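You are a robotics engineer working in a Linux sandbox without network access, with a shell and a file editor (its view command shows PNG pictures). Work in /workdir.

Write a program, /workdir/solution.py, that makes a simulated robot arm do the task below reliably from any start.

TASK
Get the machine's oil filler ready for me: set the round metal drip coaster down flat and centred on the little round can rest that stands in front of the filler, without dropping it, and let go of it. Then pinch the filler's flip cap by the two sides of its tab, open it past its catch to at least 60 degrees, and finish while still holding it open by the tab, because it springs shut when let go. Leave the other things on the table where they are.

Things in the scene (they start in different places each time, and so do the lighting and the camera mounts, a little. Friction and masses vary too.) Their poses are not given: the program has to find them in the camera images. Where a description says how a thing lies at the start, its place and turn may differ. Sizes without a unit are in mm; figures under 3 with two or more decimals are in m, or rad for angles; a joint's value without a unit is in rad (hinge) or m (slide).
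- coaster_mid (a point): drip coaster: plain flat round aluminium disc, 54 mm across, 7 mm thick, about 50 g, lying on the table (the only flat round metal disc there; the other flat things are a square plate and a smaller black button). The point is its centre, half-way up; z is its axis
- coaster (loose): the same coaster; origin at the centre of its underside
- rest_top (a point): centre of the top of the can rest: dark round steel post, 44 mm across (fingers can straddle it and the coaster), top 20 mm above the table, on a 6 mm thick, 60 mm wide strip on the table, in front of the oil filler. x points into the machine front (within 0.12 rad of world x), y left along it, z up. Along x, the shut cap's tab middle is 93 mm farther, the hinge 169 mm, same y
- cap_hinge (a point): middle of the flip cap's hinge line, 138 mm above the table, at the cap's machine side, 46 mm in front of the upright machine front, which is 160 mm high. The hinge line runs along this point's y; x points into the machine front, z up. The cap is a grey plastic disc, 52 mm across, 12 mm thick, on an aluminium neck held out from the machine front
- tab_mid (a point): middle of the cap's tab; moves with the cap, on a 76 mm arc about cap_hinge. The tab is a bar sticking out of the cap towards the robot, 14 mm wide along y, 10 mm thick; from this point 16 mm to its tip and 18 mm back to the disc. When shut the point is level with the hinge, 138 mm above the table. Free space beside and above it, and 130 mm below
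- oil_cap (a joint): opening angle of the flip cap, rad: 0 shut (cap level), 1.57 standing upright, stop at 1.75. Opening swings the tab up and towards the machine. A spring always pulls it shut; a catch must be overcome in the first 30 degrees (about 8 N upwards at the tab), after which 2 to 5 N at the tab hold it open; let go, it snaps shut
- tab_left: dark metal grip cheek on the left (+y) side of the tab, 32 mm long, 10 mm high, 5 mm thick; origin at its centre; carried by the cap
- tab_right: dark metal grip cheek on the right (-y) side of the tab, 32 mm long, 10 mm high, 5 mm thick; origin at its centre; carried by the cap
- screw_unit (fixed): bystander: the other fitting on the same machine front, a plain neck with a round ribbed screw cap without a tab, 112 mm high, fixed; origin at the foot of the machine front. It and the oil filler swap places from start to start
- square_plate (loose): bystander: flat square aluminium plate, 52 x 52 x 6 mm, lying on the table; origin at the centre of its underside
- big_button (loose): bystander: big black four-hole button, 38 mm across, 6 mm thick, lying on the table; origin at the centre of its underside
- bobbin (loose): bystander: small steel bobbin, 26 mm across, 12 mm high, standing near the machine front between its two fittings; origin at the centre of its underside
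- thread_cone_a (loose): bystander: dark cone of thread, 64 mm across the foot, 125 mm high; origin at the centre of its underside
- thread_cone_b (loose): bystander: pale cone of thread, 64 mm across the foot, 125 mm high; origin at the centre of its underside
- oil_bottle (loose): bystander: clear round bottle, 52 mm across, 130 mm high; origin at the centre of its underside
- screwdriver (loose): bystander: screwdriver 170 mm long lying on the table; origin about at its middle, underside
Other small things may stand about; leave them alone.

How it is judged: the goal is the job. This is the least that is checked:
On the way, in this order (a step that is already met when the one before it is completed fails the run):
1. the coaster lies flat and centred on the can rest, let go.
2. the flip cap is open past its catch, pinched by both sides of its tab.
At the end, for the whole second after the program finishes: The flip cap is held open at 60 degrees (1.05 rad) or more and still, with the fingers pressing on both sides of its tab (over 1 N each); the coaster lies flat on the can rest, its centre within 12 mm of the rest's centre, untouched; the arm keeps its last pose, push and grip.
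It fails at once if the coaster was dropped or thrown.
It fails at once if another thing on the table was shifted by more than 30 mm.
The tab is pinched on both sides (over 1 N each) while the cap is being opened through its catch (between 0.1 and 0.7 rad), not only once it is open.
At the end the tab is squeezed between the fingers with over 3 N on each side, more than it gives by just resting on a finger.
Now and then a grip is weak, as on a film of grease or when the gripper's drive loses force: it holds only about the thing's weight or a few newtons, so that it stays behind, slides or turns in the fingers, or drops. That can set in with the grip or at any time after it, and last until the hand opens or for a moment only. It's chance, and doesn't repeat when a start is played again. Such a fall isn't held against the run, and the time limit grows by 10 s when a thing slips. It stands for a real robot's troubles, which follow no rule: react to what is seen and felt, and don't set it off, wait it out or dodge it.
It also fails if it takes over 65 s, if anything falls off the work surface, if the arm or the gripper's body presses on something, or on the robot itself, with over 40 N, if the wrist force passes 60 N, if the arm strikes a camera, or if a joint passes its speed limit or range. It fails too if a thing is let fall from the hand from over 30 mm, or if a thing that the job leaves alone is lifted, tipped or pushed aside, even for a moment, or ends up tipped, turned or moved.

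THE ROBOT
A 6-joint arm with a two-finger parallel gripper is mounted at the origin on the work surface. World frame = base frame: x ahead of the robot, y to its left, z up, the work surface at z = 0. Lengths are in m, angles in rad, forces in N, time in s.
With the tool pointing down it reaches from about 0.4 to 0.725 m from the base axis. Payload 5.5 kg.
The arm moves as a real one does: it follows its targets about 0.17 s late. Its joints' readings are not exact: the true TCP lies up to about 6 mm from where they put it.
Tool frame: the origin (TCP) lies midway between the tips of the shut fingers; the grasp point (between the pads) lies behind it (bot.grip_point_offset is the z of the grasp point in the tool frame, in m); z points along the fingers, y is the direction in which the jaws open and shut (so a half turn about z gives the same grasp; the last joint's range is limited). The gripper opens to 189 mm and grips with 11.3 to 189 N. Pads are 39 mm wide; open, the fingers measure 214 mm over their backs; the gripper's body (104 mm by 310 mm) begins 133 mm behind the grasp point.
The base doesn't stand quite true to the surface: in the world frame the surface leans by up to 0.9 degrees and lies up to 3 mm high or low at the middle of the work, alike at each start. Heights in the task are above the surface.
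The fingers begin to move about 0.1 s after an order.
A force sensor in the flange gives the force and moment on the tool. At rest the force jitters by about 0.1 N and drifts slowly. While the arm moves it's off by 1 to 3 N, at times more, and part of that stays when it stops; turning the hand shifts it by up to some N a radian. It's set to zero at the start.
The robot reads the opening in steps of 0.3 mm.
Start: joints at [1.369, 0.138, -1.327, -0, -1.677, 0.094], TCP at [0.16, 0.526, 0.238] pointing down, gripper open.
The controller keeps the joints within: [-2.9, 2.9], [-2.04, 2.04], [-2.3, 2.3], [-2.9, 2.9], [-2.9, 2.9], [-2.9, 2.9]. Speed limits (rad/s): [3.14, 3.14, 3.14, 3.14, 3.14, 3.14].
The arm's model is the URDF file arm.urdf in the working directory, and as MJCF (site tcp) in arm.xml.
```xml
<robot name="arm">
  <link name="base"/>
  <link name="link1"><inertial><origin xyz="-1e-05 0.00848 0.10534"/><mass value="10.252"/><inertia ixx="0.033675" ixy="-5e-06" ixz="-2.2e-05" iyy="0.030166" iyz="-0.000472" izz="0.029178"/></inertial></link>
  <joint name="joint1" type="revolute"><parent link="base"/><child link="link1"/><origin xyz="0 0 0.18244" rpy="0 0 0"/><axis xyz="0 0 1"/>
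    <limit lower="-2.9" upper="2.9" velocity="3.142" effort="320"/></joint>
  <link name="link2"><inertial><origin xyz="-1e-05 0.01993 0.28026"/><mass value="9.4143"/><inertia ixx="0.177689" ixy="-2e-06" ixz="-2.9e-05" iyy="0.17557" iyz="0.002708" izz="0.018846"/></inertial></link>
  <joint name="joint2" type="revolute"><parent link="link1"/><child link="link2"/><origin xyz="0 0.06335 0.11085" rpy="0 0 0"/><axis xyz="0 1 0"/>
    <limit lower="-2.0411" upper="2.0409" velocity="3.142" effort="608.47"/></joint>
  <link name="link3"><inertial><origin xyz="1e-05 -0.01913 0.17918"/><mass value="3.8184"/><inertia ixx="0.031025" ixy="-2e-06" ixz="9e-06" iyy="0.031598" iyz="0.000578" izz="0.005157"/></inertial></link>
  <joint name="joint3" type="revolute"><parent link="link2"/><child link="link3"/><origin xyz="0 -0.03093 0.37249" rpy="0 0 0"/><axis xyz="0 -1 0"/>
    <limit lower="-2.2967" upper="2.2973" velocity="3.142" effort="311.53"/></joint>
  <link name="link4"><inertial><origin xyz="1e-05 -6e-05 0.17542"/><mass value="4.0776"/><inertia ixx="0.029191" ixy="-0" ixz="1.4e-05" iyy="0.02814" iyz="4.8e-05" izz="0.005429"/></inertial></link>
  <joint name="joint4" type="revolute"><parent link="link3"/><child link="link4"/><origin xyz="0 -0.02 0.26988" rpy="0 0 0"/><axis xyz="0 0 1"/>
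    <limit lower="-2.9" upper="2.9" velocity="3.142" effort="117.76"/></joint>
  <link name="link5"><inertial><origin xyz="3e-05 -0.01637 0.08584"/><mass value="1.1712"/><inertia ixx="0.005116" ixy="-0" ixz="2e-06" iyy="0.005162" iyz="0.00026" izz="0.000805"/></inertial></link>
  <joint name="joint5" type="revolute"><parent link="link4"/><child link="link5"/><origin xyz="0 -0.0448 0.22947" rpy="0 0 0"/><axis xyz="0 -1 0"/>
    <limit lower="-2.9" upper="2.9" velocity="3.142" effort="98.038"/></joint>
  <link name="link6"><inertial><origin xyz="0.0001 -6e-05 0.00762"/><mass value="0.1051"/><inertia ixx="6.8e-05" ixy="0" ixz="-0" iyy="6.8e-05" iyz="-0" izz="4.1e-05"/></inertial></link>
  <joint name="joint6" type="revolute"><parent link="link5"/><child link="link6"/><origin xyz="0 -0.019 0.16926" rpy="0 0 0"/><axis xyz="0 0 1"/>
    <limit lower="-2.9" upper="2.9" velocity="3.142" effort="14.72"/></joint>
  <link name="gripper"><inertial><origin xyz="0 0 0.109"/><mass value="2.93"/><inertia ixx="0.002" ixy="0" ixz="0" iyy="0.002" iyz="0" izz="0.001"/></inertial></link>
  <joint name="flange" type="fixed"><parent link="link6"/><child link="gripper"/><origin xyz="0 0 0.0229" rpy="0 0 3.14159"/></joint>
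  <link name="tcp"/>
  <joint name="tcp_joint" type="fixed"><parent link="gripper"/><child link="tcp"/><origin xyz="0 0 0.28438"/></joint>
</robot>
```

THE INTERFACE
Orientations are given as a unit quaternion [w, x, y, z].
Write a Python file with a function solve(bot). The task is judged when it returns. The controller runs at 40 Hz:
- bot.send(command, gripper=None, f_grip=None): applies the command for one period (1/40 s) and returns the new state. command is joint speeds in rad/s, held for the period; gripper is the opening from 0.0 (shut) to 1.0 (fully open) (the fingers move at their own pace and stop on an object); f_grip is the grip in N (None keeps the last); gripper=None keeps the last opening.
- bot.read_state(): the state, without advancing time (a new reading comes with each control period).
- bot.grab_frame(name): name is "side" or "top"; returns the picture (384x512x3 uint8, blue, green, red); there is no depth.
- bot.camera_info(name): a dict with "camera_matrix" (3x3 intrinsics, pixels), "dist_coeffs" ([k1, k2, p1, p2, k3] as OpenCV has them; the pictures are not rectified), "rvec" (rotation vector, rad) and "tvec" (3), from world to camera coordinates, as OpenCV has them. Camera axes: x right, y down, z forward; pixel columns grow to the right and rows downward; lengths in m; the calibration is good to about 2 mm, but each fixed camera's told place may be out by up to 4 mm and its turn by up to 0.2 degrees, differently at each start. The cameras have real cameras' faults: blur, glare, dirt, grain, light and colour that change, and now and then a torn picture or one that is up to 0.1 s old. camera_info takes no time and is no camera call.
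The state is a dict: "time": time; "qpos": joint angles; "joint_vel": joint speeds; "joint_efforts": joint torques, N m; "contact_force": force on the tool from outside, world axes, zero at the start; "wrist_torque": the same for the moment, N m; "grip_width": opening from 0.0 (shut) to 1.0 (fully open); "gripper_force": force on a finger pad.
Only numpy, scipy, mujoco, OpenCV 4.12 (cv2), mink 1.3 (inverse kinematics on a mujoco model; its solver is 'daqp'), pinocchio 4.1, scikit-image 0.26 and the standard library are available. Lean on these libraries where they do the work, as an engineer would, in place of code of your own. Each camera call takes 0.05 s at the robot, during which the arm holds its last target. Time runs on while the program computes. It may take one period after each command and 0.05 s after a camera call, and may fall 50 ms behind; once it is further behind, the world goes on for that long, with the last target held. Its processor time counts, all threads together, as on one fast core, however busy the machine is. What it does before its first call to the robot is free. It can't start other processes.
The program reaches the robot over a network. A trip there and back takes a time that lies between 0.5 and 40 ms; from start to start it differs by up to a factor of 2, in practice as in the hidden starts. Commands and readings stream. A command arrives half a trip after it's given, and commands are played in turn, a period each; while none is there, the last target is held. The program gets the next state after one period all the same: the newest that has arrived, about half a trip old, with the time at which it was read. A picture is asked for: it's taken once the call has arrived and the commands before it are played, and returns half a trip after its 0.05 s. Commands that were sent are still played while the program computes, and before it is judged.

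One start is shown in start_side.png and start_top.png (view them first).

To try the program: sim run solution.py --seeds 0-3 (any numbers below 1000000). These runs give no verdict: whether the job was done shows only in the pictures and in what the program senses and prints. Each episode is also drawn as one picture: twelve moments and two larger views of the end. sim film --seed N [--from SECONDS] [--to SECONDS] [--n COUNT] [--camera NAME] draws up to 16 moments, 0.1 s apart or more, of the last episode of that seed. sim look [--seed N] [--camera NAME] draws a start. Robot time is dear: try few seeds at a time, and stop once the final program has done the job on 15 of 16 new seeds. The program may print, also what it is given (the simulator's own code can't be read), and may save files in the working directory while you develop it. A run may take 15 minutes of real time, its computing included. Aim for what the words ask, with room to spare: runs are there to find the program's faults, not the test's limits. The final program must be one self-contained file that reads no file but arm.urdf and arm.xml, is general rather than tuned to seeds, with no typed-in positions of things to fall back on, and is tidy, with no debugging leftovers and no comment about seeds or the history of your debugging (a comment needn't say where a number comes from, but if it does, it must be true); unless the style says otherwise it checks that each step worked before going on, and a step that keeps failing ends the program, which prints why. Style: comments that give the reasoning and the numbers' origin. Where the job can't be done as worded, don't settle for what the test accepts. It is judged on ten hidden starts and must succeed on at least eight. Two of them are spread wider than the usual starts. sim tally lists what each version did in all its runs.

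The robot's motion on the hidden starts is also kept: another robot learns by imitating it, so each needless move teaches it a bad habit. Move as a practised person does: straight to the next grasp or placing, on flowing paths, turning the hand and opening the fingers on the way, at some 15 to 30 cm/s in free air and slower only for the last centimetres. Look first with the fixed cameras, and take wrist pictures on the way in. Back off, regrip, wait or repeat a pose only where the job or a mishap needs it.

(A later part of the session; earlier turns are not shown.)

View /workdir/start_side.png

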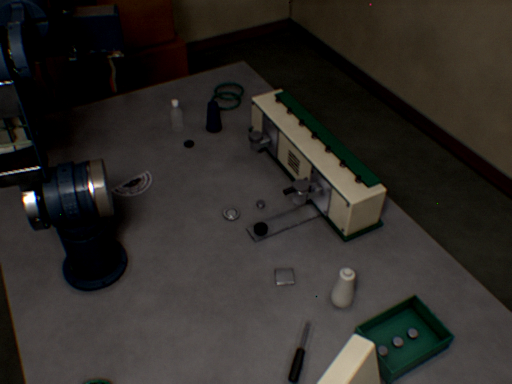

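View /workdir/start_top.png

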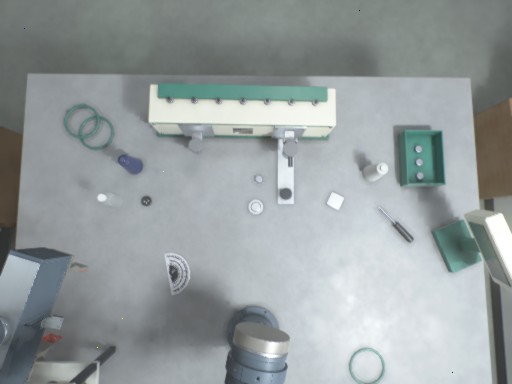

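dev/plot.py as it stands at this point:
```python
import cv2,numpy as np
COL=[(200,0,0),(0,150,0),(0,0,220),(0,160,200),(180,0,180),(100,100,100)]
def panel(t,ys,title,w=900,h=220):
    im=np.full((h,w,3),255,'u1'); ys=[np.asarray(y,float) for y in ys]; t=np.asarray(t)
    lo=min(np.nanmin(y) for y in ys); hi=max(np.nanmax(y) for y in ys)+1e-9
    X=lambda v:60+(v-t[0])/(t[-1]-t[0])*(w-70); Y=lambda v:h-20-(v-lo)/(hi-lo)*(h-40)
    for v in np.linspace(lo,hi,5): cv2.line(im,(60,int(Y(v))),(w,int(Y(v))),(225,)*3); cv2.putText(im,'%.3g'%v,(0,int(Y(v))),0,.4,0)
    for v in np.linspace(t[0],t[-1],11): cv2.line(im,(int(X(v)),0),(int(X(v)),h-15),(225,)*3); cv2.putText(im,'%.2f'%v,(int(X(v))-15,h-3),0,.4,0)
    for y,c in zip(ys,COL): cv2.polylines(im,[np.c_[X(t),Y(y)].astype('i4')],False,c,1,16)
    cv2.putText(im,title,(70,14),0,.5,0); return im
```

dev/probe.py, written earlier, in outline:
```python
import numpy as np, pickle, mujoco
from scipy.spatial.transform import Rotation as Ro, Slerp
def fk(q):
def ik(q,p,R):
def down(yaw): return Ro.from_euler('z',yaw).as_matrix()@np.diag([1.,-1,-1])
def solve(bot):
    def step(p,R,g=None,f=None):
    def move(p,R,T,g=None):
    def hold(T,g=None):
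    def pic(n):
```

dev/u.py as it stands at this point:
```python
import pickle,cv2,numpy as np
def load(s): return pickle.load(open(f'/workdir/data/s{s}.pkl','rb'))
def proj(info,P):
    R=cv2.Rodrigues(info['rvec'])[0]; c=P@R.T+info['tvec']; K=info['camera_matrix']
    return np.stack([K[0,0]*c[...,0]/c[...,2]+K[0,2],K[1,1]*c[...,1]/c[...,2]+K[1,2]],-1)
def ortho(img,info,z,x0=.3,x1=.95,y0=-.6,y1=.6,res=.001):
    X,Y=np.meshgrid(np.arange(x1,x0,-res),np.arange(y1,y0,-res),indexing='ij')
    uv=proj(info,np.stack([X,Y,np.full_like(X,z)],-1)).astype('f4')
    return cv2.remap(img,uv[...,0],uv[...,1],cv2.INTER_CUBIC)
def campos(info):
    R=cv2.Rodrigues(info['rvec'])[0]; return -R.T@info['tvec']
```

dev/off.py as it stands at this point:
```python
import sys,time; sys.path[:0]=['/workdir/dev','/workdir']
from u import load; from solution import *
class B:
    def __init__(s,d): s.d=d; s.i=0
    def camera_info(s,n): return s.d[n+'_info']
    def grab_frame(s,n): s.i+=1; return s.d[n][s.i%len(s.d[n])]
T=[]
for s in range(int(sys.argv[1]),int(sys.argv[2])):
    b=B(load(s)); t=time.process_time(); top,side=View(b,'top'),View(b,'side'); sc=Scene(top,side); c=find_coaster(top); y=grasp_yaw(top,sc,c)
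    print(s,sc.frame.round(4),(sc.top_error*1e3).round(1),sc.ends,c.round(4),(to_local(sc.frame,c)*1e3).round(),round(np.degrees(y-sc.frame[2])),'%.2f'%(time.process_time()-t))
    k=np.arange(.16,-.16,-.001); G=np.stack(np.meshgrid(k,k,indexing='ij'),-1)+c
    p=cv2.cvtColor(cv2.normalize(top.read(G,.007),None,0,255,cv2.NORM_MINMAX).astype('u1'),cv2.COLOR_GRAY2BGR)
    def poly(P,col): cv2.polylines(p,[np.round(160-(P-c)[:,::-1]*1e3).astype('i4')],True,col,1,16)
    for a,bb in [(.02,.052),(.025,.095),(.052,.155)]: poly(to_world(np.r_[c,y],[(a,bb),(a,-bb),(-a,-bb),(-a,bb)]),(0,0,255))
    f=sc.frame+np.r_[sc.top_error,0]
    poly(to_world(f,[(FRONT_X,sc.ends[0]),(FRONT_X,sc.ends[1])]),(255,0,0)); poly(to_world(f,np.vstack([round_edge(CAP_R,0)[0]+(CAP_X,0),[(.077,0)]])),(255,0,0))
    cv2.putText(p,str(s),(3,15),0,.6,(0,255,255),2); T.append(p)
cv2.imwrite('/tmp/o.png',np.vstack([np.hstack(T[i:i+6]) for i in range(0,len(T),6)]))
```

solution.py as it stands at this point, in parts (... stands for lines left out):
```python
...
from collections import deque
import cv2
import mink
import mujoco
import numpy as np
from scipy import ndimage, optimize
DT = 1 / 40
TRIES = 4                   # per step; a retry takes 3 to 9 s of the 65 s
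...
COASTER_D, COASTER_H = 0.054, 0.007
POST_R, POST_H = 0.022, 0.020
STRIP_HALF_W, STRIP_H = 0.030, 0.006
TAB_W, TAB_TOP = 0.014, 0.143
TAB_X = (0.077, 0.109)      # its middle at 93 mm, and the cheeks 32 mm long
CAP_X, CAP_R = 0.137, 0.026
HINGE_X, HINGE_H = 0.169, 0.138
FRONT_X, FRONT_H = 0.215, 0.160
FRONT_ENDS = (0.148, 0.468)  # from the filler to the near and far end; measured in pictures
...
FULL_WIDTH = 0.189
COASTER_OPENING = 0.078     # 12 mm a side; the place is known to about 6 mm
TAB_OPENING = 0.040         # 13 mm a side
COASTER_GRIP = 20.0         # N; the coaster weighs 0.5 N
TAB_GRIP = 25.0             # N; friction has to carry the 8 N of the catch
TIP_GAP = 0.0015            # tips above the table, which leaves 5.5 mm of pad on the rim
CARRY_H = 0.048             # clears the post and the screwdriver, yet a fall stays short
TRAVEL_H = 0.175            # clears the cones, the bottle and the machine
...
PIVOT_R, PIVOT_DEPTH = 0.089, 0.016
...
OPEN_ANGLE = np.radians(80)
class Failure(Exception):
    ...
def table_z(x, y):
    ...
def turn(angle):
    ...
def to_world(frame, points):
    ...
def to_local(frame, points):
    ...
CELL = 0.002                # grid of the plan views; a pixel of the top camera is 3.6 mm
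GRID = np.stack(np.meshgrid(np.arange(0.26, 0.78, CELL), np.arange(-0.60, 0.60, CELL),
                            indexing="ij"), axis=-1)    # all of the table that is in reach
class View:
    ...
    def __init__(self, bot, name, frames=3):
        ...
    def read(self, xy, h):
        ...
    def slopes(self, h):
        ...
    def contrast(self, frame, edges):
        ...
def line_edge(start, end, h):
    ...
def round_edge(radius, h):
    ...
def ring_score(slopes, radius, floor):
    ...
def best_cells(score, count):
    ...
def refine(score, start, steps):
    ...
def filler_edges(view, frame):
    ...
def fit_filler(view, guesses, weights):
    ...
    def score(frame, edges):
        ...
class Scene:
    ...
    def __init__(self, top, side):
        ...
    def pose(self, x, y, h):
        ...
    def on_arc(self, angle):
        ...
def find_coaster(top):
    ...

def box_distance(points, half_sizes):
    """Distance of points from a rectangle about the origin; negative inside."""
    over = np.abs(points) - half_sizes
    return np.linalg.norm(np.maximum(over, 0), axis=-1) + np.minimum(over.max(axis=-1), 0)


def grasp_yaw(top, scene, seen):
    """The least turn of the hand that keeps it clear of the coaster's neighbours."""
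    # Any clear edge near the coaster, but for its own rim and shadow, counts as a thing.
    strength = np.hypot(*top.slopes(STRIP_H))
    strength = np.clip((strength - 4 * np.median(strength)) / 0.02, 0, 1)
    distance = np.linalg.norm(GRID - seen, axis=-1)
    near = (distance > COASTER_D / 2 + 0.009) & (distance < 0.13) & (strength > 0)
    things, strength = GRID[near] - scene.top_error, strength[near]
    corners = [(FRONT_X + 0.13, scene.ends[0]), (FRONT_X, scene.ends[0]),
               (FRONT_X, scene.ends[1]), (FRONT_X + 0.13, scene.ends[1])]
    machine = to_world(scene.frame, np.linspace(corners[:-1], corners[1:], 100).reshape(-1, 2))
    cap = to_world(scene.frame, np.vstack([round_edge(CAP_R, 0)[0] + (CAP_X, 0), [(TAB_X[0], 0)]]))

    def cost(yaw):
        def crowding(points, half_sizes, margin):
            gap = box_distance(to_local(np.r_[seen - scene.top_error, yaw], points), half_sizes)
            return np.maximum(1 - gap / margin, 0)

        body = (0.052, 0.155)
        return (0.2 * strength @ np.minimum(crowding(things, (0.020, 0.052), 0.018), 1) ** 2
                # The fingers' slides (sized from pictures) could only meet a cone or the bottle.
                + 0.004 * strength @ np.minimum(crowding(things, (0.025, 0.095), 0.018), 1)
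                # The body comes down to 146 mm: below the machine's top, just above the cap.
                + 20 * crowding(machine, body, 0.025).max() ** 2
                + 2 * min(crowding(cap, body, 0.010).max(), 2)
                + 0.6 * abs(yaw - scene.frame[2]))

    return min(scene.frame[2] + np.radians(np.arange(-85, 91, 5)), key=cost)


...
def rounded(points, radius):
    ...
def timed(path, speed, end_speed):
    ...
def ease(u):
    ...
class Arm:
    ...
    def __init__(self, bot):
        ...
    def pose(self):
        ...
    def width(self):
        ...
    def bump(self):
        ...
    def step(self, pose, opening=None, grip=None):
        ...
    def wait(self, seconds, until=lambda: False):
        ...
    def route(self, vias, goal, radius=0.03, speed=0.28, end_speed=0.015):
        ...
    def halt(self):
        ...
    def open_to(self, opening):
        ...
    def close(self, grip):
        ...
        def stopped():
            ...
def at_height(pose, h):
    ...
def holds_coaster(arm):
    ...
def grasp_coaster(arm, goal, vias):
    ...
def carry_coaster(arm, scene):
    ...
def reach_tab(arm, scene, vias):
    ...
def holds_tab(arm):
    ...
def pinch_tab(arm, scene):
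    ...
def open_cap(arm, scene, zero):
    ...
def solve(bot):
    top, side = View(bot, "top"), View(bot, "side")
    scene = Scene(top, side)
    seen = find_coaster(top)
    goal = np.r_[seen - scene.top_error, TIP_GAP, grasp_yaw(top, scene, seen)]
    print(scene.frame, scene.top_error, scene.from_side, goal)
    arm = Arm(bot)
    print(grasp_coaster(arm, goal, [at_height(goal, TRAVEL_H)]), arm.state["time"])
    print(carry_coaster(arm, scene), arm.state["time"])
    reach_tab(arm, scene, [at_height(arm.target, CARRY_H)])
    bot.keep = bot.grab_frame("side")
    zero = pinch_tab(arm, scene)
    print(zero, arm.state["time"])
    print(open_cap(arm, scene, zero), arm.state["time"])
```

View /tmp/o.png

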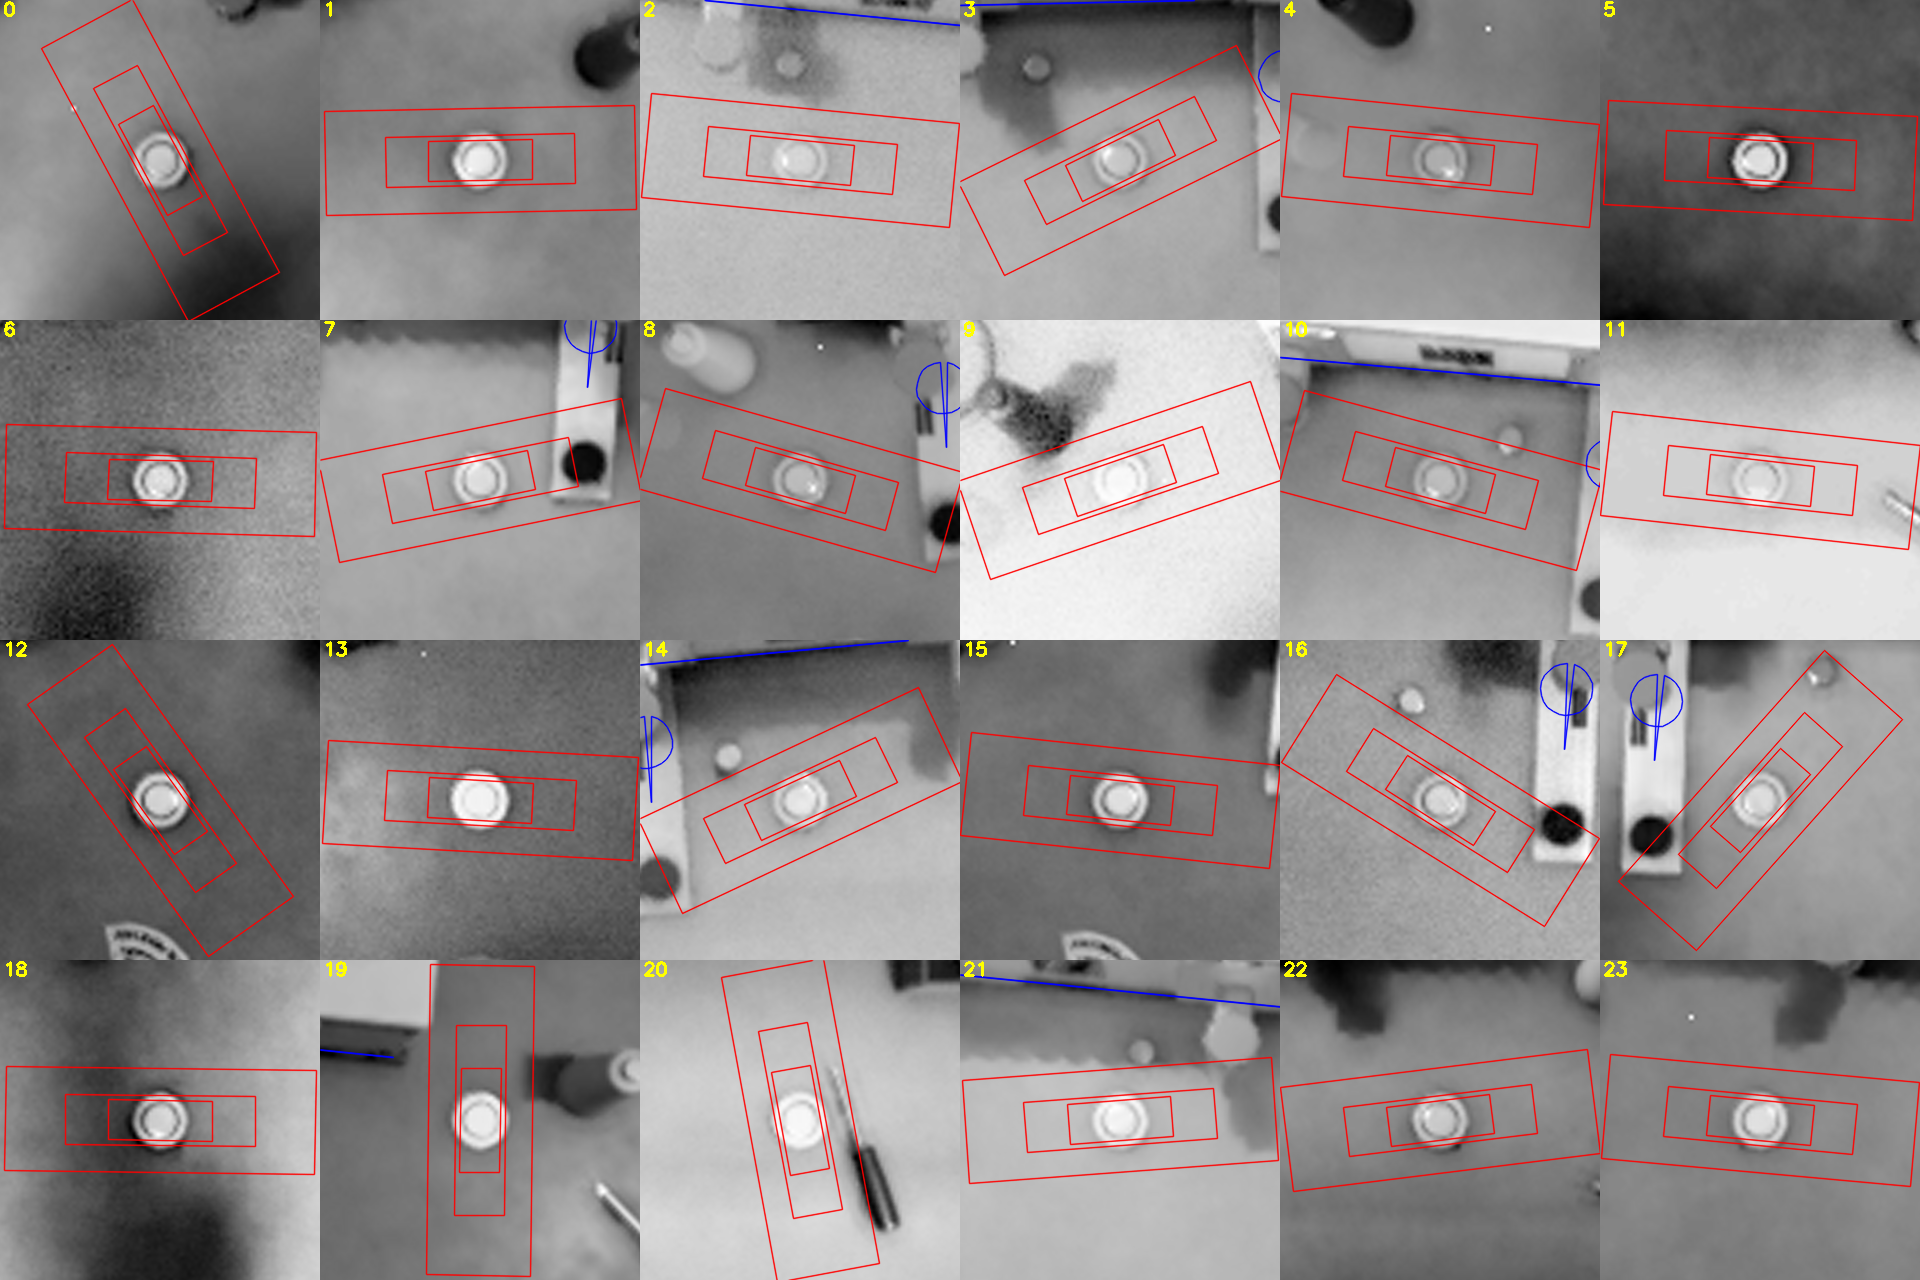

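```bash
cd /workdir; python - <<'E'
s=open('solution.py').read()
s=s.replace("np.clip((strength - 4 * np.median(strength)) / 0.02, 0, 1)","np.clip((strength - 3 * np.median(strength) - 0.015) / 0.02, 0, 1)")
s=s.replace("COASTER_D / 2 + 0.009)","COASTER_D / 2 + 0.012)")
s=s.replace("def grasp_yaw(top, scene, seen):","def grasp_yaw(top, scene, seen, present):")
s=s.replace("""                + 0.6 * abs(yaw - scene.frame[2]))

    return min(scene.frame[2] + np.radians(np.arange(-85, 91, 5)), key=cost)""","""                # Turning, to the grasp and on to the rest.
                + 0.3 * abs(yaw - present) + 0.7 * abs(yaw - scene.frame[2]))

    # Half a turn holds every grasp, and this half keeps the last joint within its range.
    return min(np.radians(np.arange(-80, 101, 2.5)), key=cost)""")
s=s.replace("""    things, strength = GRID[near] - scene.top_error, strength[near]
""","""    things, strength = GRID[near] - scene.top_error, strength[near]
    may_be_tall = strength * (np.abs(to_local(scene.frame, things)[:, 1]) > STRIP_HALF_W + 0.03)
""").replace("+ 0.004 * strength @","+ 0.004 * may_be_tall @")
s=s.replace("""    goal = np.r_[seen - scene.top_error, TIP_GAP, grasp_yaw(top, scene, seen)]
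    print(scene.frame, scene.top_error, scene.from_side, goal)
    arm = Arm(bot)
""","""    arm = Arm(bot)
    goal = np.r_[seen - scene.top_error, TIP_GAP, grasp_yaw(top, scene, seen, arm.target[3])]
    print(scene.frame, scene.top_error, scene.from_side, goal)
""").replace('''    bot.keep = bot.grab_frame("side")\n''','''    bot.grab_frame("side")\n''')
open('solution.py','w').write(s)
E
sed -i 's/grasp_yaw(top,sc,c)/grasp_yaw(top,sc,c,1.275)/' dev/off.py; python dev/off.py 0 24 | awk '{printf "%s:%s ",$1,$(NF-1)}'; echo
cat > dev/wrap.py <<'E'

# ---- development wrapper ----
import pickle, sys
_solve=solve
class _Spy:
    def __init__(s,b): s.b=b; s.log=[]; s.pics=[]; s.grip_point_offset=b.grip_point_offset; s.arm=None; s.scene=None
    def send(s,c,g=None,f=None):
        st=s.b.send(c,g,f); fr=sys._getframe(1); names=[]
        arm=fr.f_locals.get('self'); s.arm=arm
        while fr and fr.f_code.co_name!='solve':
            names.append(fr.f_code.co_name); sc=fr.f_locals.get('scene')
            if sc is not None: s.scene=sc
            fr=fr.f_back
        s.log.append(dict(st,cmd=np.array(c),g=g,target=arm.target.copy(),fn=names)); return st
    def read_state(s): return s.b.read_state()
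    def camera_info(s,n): return s.b.camera_info(n)
    def grab_frame(s,n):
        f=s.b.grab_frame(n); s.pics.append((n,len(s.log),f)); return f
def solve(bot):
    spy=_Spy(bot); n=None
    try:
        _solve(spy)
    finally:
        def save(): pickle.dump(dict(log=spy.log,n=n,pics=spy.pics,info={c:bot.camera_info(c) for c in ['top','side']},scene=dict(spy.scene.__dict__) if spy.scene else None),open('/workdir/data/last.pkl','wb'))
        save()
    n=len(spy.log); arm=spy.arm
    arm.wait(1.0); spy.grab_frame('side'); spy.grab_frame('side'); spy.grab_frame('top'); save()
    if MEASURE:
        arm.open_to(.05); t=arm.target
        for p in arm.route([t+(-.03,0,.05,0)],np.array([.25,.45,.27,.6]),radius=.08,speed=.45,end_speed=.1): arm.step(p)
        arm.wait(.2)
        for _ in range(3): spy.grab_frame('top')
        save()
E
cat > dev/run.sh <<'E'
#!/bin/bash
# usage: run.sh MEASURE seeds...
cd /workdir; M=$1; shift
(cat solution.py; echo "MEASURE=$M"; cat dev/wrap.py; [ -n "$EXTRA" ] && cat $EXTRA) > dev/t.py
for s in "$@"; do rm -f data/last.pkl; sim run dev/t.py --seeds $s | grep -v '^1 run'; mv data/last.pkl data/r$s.pkl; done
E
chmod +x dev/run.sh
cat > dev/show.py <<'E'
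import sys,pickle; sys.path[:0]=['/workdir/dev','/workdir']
from plot import *; from probe import fk; from solution import *
D=pickle.load(open(f'/workdir/data/r{sys.argv[1]}.pkl','rb')); L=D['log']; fr=D['scene']['frame']
t=np.array([l['time'] for l in L]); P=np.array([fk(l['qpos'])[0] for l in L]); P[:,2]-=table_z(P[:,0],P[:,1]); T=np.array([l['target'][:3] for l in L])
P[:,:2]=to_local(fr,P[:,:2]); T[:,:2]=to_local(fr,T[:,:2]); F=np.array([l['contact_force'] for l in L]); F[:,:2]=F[:,:2]@turn(fr[2])
W=np.array([l['grip_width']*189 for l in L]); G=np.array([l['gripper_force'] for l in L]); V=np.linalg.norm(np.gradient(P,t,axis=0),axis=1)
if __name__=='__main__':
  n=(D['n'] or len(L))+40; k=slice(0,n)
  cv2.imwrite('/tmp/o.png',np.vstack([panel(t[k],ys,ti,w=1500) for ys,ti in [(P[k].T*1e3,'xyz'),([V[k]*1e3],'speed'),(F[k].T,'F'),([np.minimum(W[k],90),G[k]],'w,g')]]))
  np.set_printoptions(precision=1,suppress=True,linewidth=200)
  for a in sys.argv[2:]:
    t0,t1,st=map(float,a.split(':'))
    for i in np.where((t>=t0)&(t<=t1))[0][::int(st)]: print('%.2f'%t[i],L[i]['fn'][-1][:8],T[i]*1e3,P[i]*1e3,F[i],'%.1f %.1f'%(W[i],G[i]))
E
dev/run.sh 1 12; python dev/show.py 12
```

View /tmp/o.png

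```text
0:2 1:1 2:1 3:-4 4:1 5:0 6:2 7:1 8:-17 9:14 10:-13 11:1 12:-1 13:1 14:22 15:1 16:-5 17:17 18:1 19:88 20:100 21:1 22:0 23:0 
seed 12: ran (15.1 s, 0.09 s of it while the program computed)
  peaks (forces smoothed over 0.04 s; joint_speed as a share of its limit): {'wrist_N': 17.11, 'joint_speed': 0.31}
  printed:
    [ 0.43394905 -0.01220461 -0.07730215] [ 0.0036041  -0.00019528] [ 0.43034495 -0.01174895 -0.07244989] [ 0.4007412   0.2666197   0.0015     -0.08726646]
    True 3.3833
    True 6.0833
    [-0.66805598  1.1729075   0.56162883] 7.7583
    True 10.0583
seed 12 drawn, picture: /workdir/pics/film_30_12.png
```

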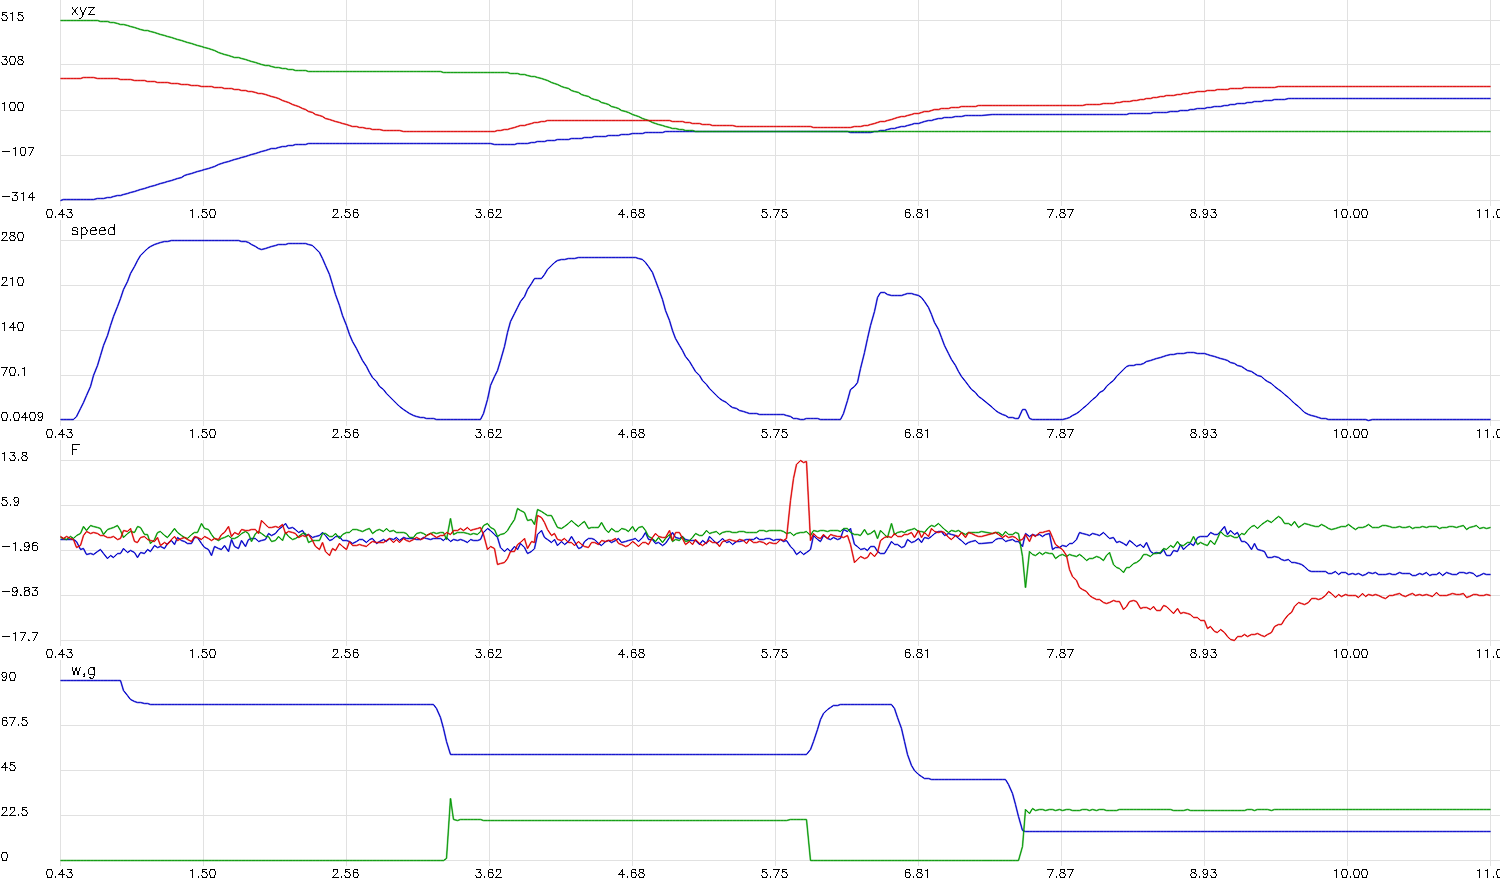

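```bash
cd /workdir; python dev/show.py 12 3.0:3.9:2 5.6:6.4:2 7.3:10.2:3; cat > dev/pics.py <<'E'
import sys,pickle; sys.path[:0]=['/workdir/dev','/workdir']
from u import proj; from solution import *
rows=[]
for s in sys.argv[1:]:
    D=pickle.load(open(f'/workdir/data/r{s}.pkl','rb')); fr=D['scene']['frame']; r=[]
    seen=set()
    for n,k,f in D['pics']:
        if (n,k) in seen or (n=='top' and k<D['n']+50 and k>0): continue
        seen.add((n,k))
        c=proj(D['info'][n],np.r_[to_world(fr,(.07,0)),.1]); p=cv2.getRectSubPix(f,(110,110),tuple(map(float,c))).astype('f4')
        p=(255*np.clip(p/np.percentile(p,99),0,1)**.7).astype('u1'); p=cv2.resize(p,None,fx=3.5,fy=3.5,interpolation=cv2.INTER_CUBIC); cv2.putText(p,f'{s} {n} {k}',(3,15),0,.5,(0,255,255)); r.append(p)
    r=r[-5:]; rows.append(np.hstack(r+[r[0]*0]*(5-len(r))))
cv2.imwrite('/tmp/p.png',np.vstack(rows))
E
python dev/pics.py 12
```

View /tmp/p.png

View /workdir/pics/film_30_12.png

```text
3.01 grasp_co [-54.6 275.4   1.5] [-54.1 275.8   3.2] [ 0.1  0.9 -0.3] 78.0 0.0
3.06 grasp_co [-54.6 275.4   1.5] [-54.2 275.7   2.7] [ 0.1  0.3 -0.1] 78.0 0.0
3.11 grasp_co [-54.6 275.4   1.5] [-54.2 275.7   2.4] [-0.1  1.1 -0.2] 78.0 0.0
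3.16 grasp_co [-54.6 275.4   1.5] [-54.2 275.7   2.2] [0.  0.6 0.5] 78.0 0.0
3.21 grasp_co [-54.6 275.4   1.5] [-54.2 275.7   2.1] [0.  1.1 0.5] 78.0 0.0
3.26 grasp_co [-54.6 275.4   1.5] [-54.2 275.7   2.1] [0.1 1.1 0.6] 71.4 0.0
3.31 grasp_co [-54.6 275.4   1.5] [-54.3 275.6   2. ] [ 0.2 -0.1  1.2] 59.4 0.8
3.36 grasp_co [-54.6 275.4   1.5] [-54.3 275.6   2. ] [-0.2  0.8  1.4] 52.9 20.0
3.41 carry_co [-54.6 275.4   1.9] [-54.3 275.6   2. ] [-0.2  1.   1.8] 52.9 20.0
3.46 carry_co [-54.6 275.4   3.2] [-54.3 275.6   2. ] [-0.7  1.   2. ] 52.9 20.0
3.51 carry_co [-54.6 275.4   5.9] [-54.3 275.6   2. ] [-0.3  0.9  1.6] 52.9 20.0
3.56 carry_co [-54.6 275.4  10.2] [-54.3 275.6   2. ] [-0.2  1.2  1.9] 52.9 20.0
3.61 carry_co [-54.6 275.2  15.9] [-54.7 275.3   2. ] [ 1.7  2.7 -1.9] 52.9 20.0
3.66 carry_co [-54.3 273.8  23. ] [-56.5 273.5   3. ] [ 0.7  1.6 -1.8] 52.9 20.0
3.71 carry_co [-53.6 270.3  31. ] [-58.2 271.9   6. ] [-1.6  0.8 -4.3] 52.9 20.0
3.76 carry_co [-52.3 263.5  38.4] [-58.2 271.1  11.7] [-1.8  1.5 -3.4] 52.9 20.0
3.81 carry_co [-50.3 253.6  43.9] [-57.  269.8  19.1] [-1.4  3.4 -2.2] 52.9 20.0
3.86 carry_co [-48.  241.9  46.9] [-55.2 266.4  27. ] [-0.9  4.9 -0.7] 52.9 20.0
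5.61 carry_co [ 0.   0.  22.6] [ 0.4  0.3 24.5] [ 0.2  1.1 -0.6] 52.9 20.0
5.66 carry_co [ 0.   0.  22.2] [ 0.4  0.2 24. ] [-0.1  1.4 -0.6] 52.9 20.0
5.71 carry_co [ 0.   0.  21.8] [ 0.4  0.2 23.6] [ 0.1  1.4 -0.7] 52.9 20.0
5.76 carry_co [ 0.   0.  21.4] [ 0.4  0.2 23.1] [-0.2  1.4 -0.8] 52.9 20.0
5.81 carry_co [ 0.  0. 21.] [ 0.4  0.2 22.7] [-0.5  1.3 -0.2] 52.9 20.0
5.86 carry_co [ 0.   0.  20.6] [ 0.4  0.1 22.3] [-1.3  1.   6.7] 52.9 20.0
5.91 carry_co [ 0.4  0.1 22.3] [ 0.5  0.2 22.2] [-2.7  0.9 13. ] 52.9 20.0
5.96 carry_co [ 0.4  0.1 22.3] [ 0.5  0.2 22.2] [-2.7  1.1 13.3] 52.9 20.0
6.01 carry_co [ 0.4  0.1 22.3] [ 0.4  0.1 22.1] [-1.8  0.6 -0.3] 55.3 0.0
6.06 carry_co [ 0.4  0.1 22.3] [ 0.4  0.1 22. ] [-0.1  1.2  0.3] 65.1 0.0
6.11 reach_ta [ 0.4  0.1 22.7] [ 0.4  0.1 22. ] [0.6 1.4 0.8] 73.5 0.0
6.16 reach_ta [ 0.4  0.1 24. ] [ 0.4  0.1 22. ] [-0.1  1.5  0.7] 76.5 0.0
6.21 reach_ta [ 0.4  0.1 26.7] [ 0.4  0.1 22. ] [-0.1  1.5  0.4] 77.4 0.0
6.26 reach_ta [ 0.5  0.1 31. ] [ 0.3  0.1 22. ] [1.7 1.7 0.3] 77.7 0.0
6.31 reach_ta [ 1.5  0.1 36.6] [-1.2 -0.1 22. ] [ 1.8  1.1 -1. ] 78.0 0.0
6.36 reach_ta [ 3.7  0.1 43.5] [-3.4 -0.5 23.3] [-1.4  0.7 -3.5] 78.0 0.0
7.36 pinch_ta [ 80.  -0. 122.] [ 78.8   0.1 121.3] [-0.7  1.   0.9] 40.0 0.0
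7.43 pinch_ta [ 80.  -0. 122.] [ 79.6   0.1 122. ] [-0.   0.6  0.2] 40.0 0.0
7.51 pinch_ta [ 80.  -0. 122.] [ 79.9   0.1 122.2] [-0.2  0.8  0.4] 33.5 0.0
7.58 pinch_ta [ 80.  -0. 122.] [ 80.   -0.  122.3] [-1.4 -3.  -0.1] 14.6 6.6
7.66 pinch_ta [ 80.  -0. 122.] [ 80.   -0.8 122.3] [ 0.8 -2.7  0.7] 14.0 25.5
7.73 pinch_ta [ 80.  -0. 122.] [ 80.   -0.8 122.3] [ 0.4 -2.8  1.1] 14.0 25.0
7.81 open_cap [ 80.   -0.  122.1] [ 80.   -0.8 122.3] [-1.8 -2.5  0.2] 14.0 25.0
7.88 open_cap [ 80.   -0.  123.1] [ 80.   -0.8 122.3] [-1.2 -2.8 -1.8] 14.0 25.0
7.96 open_cap [ 80.1  -0.  125.4] [ 80.   -0.8 122.6] [-0.9 -2.9 -6.6] 14.0 25.0
8.03 open_cap [ 80.3  -0.  128.7] [ 80.   -0.8 123.4] [ 1.  -3.2 -8.8] 14.0 25.0
8.11 open_cap [ 80.7  -0.  132.9] [ 80.   -0.8 125.3] [  1.   -3.4 -10.2] 14.0 25.0
8.18 open_cap [ 81.5  -0.1 138. ] [ 80.1  -0.8 128.3] [  1.2  -3.8 -11.1] 14.0 25.0
8.26 open_cap [ 82.7  -0.1 143.7] [ 80.5  -0.8 132.4] [  0.2  -4.5 -10.8] 14.0 25.0
8.33 open_cap [ 84.5  -0.1 149.9] [ 81.3  -0.7 137.6] [ -0.9  -5.9 -12.3] 14.0 25.0
8.41 open_cap [ 86.9  -0.2 156.4] [ 82.6  -0.7 143.7] [ -0.9  -4.4 -10.8] 14.0 25.0
8.48 open_cap [ 90.1  -0.2 163.1] [ 84.4  -0.7 149.9] [ -1.5  -2.7 -12.1] 14.0 25.0
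8.56 open_cap [ 93.9  -0.2 169.7] [ 86.8  -0.7 156.3] [ -2.6  -2.5 -11.9] 14.0 25.0
8.63 open_cap [ 98.4  -0.2 176.1] [ 90.   -0.7 162.9] [ -1.9  -1.8 -11.7] 14.0 25.0
8.71 open_cap [103.4  -0.2 182.2] [ 93.8  -0.7 169.4] [ -2.   -1.6 -13. ] 14.0 25.0
8.78 open_cap [109.   -0.2 187.6] [ 98.3  -0.7 175.7] [ -1.8  -1.2 -12.9] 14.0 25.0
8.86 open_cap [115.   -0.2 192.5] [103.4  -0.6 181.7] [ -1.2   0.3 -13.8] 14.0 25.0
8.93 open_cap [121.1  -0.2 196.6] [108.9  -0.6 187.1] [  0.4  -1.  -14.3] 14.0 25.0
9.01 open_cap [127.3  -0.2 199.9] [114.8  -0.6 191.9] [  0.7  -1.  -16.2] 14.0 25.0
9.08 open_cap [133.3  -0.2 202.5] [120.8  -0.5 196. ] [  2.1   0.5 -16.5] 14.0 25.0
9.16 open_cap [138.9  -0.2 204.4] [126.7  -0.5 199.4] [  0.8   0.3 -17.7] 14.0 25.0
9.23 open_cap [143.9  -0.2 205.7] [132.4  -0.5 202. ] [ -0.6   0.7 -16.8] 14.0 25.0
9.31 open_cap [148.2  -0.2 206.5] [137.8  -0.5 204. ] [ -0.9   2.3 -16.8] 14.0 25.0
9.38 open_cap [151.5  -0.2 207. ] [142.8  -0.5 205.5] [ -2.2   2.8 -17.1] 14.0 25.0
9.46 open_cap [153.8  -0.2 207.1] [147.   -0.5 206.5] [ -3.1   3.3 -15.3] 14.0 25.0
9.53 open_cap [154.9  -0.2 207. ] [150.4  -0.5 207.1] [ -3.9   2.7 -14.2] 14.0 25.0
9.61 open_cap [155.   -0.2 206.9] [152.8  -0.5 207.4] [ -4.2   3.  -11.9] 14.0 25.0
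9.68 open_cap [155.   -0.2 206.9] [154.2  -0.4 207.5] [ -4.9   2.6 -11.4] 14.0 25.0
9.76 open_cap [155.   -0.2 206.9] [154.8  -0.4 207.6] [ -5.8   2.1 -10.5] 14.0 25.0
9.83 open_cap [155.   -0.2 206.9] [155.   -0.4 207.6] [-5.7  2.2 -9.9] 14.0 25.0
9.91 open_cap [155.   -0.2 206.9] [155.1  -0.4 207.6] [ -5.7   1.9 -10.2] 14.0 25.0
9.98 open_cap [155.   -0.2 206.9] [155.2  -0.4 207.6] [-5.9  2.2 -9.8] 14.0 25.0
10.06 open_cap [155.   -0.2 206.9] [155.2  -0.4 207.6] [-6.2  1.6 -9.9] 14.0 25.0
10.13 wait [155.   -0.2 206.9] [155.2  -0.4 207.6] [ -6.3   2.2 -10. ] 14.0 25.0
```

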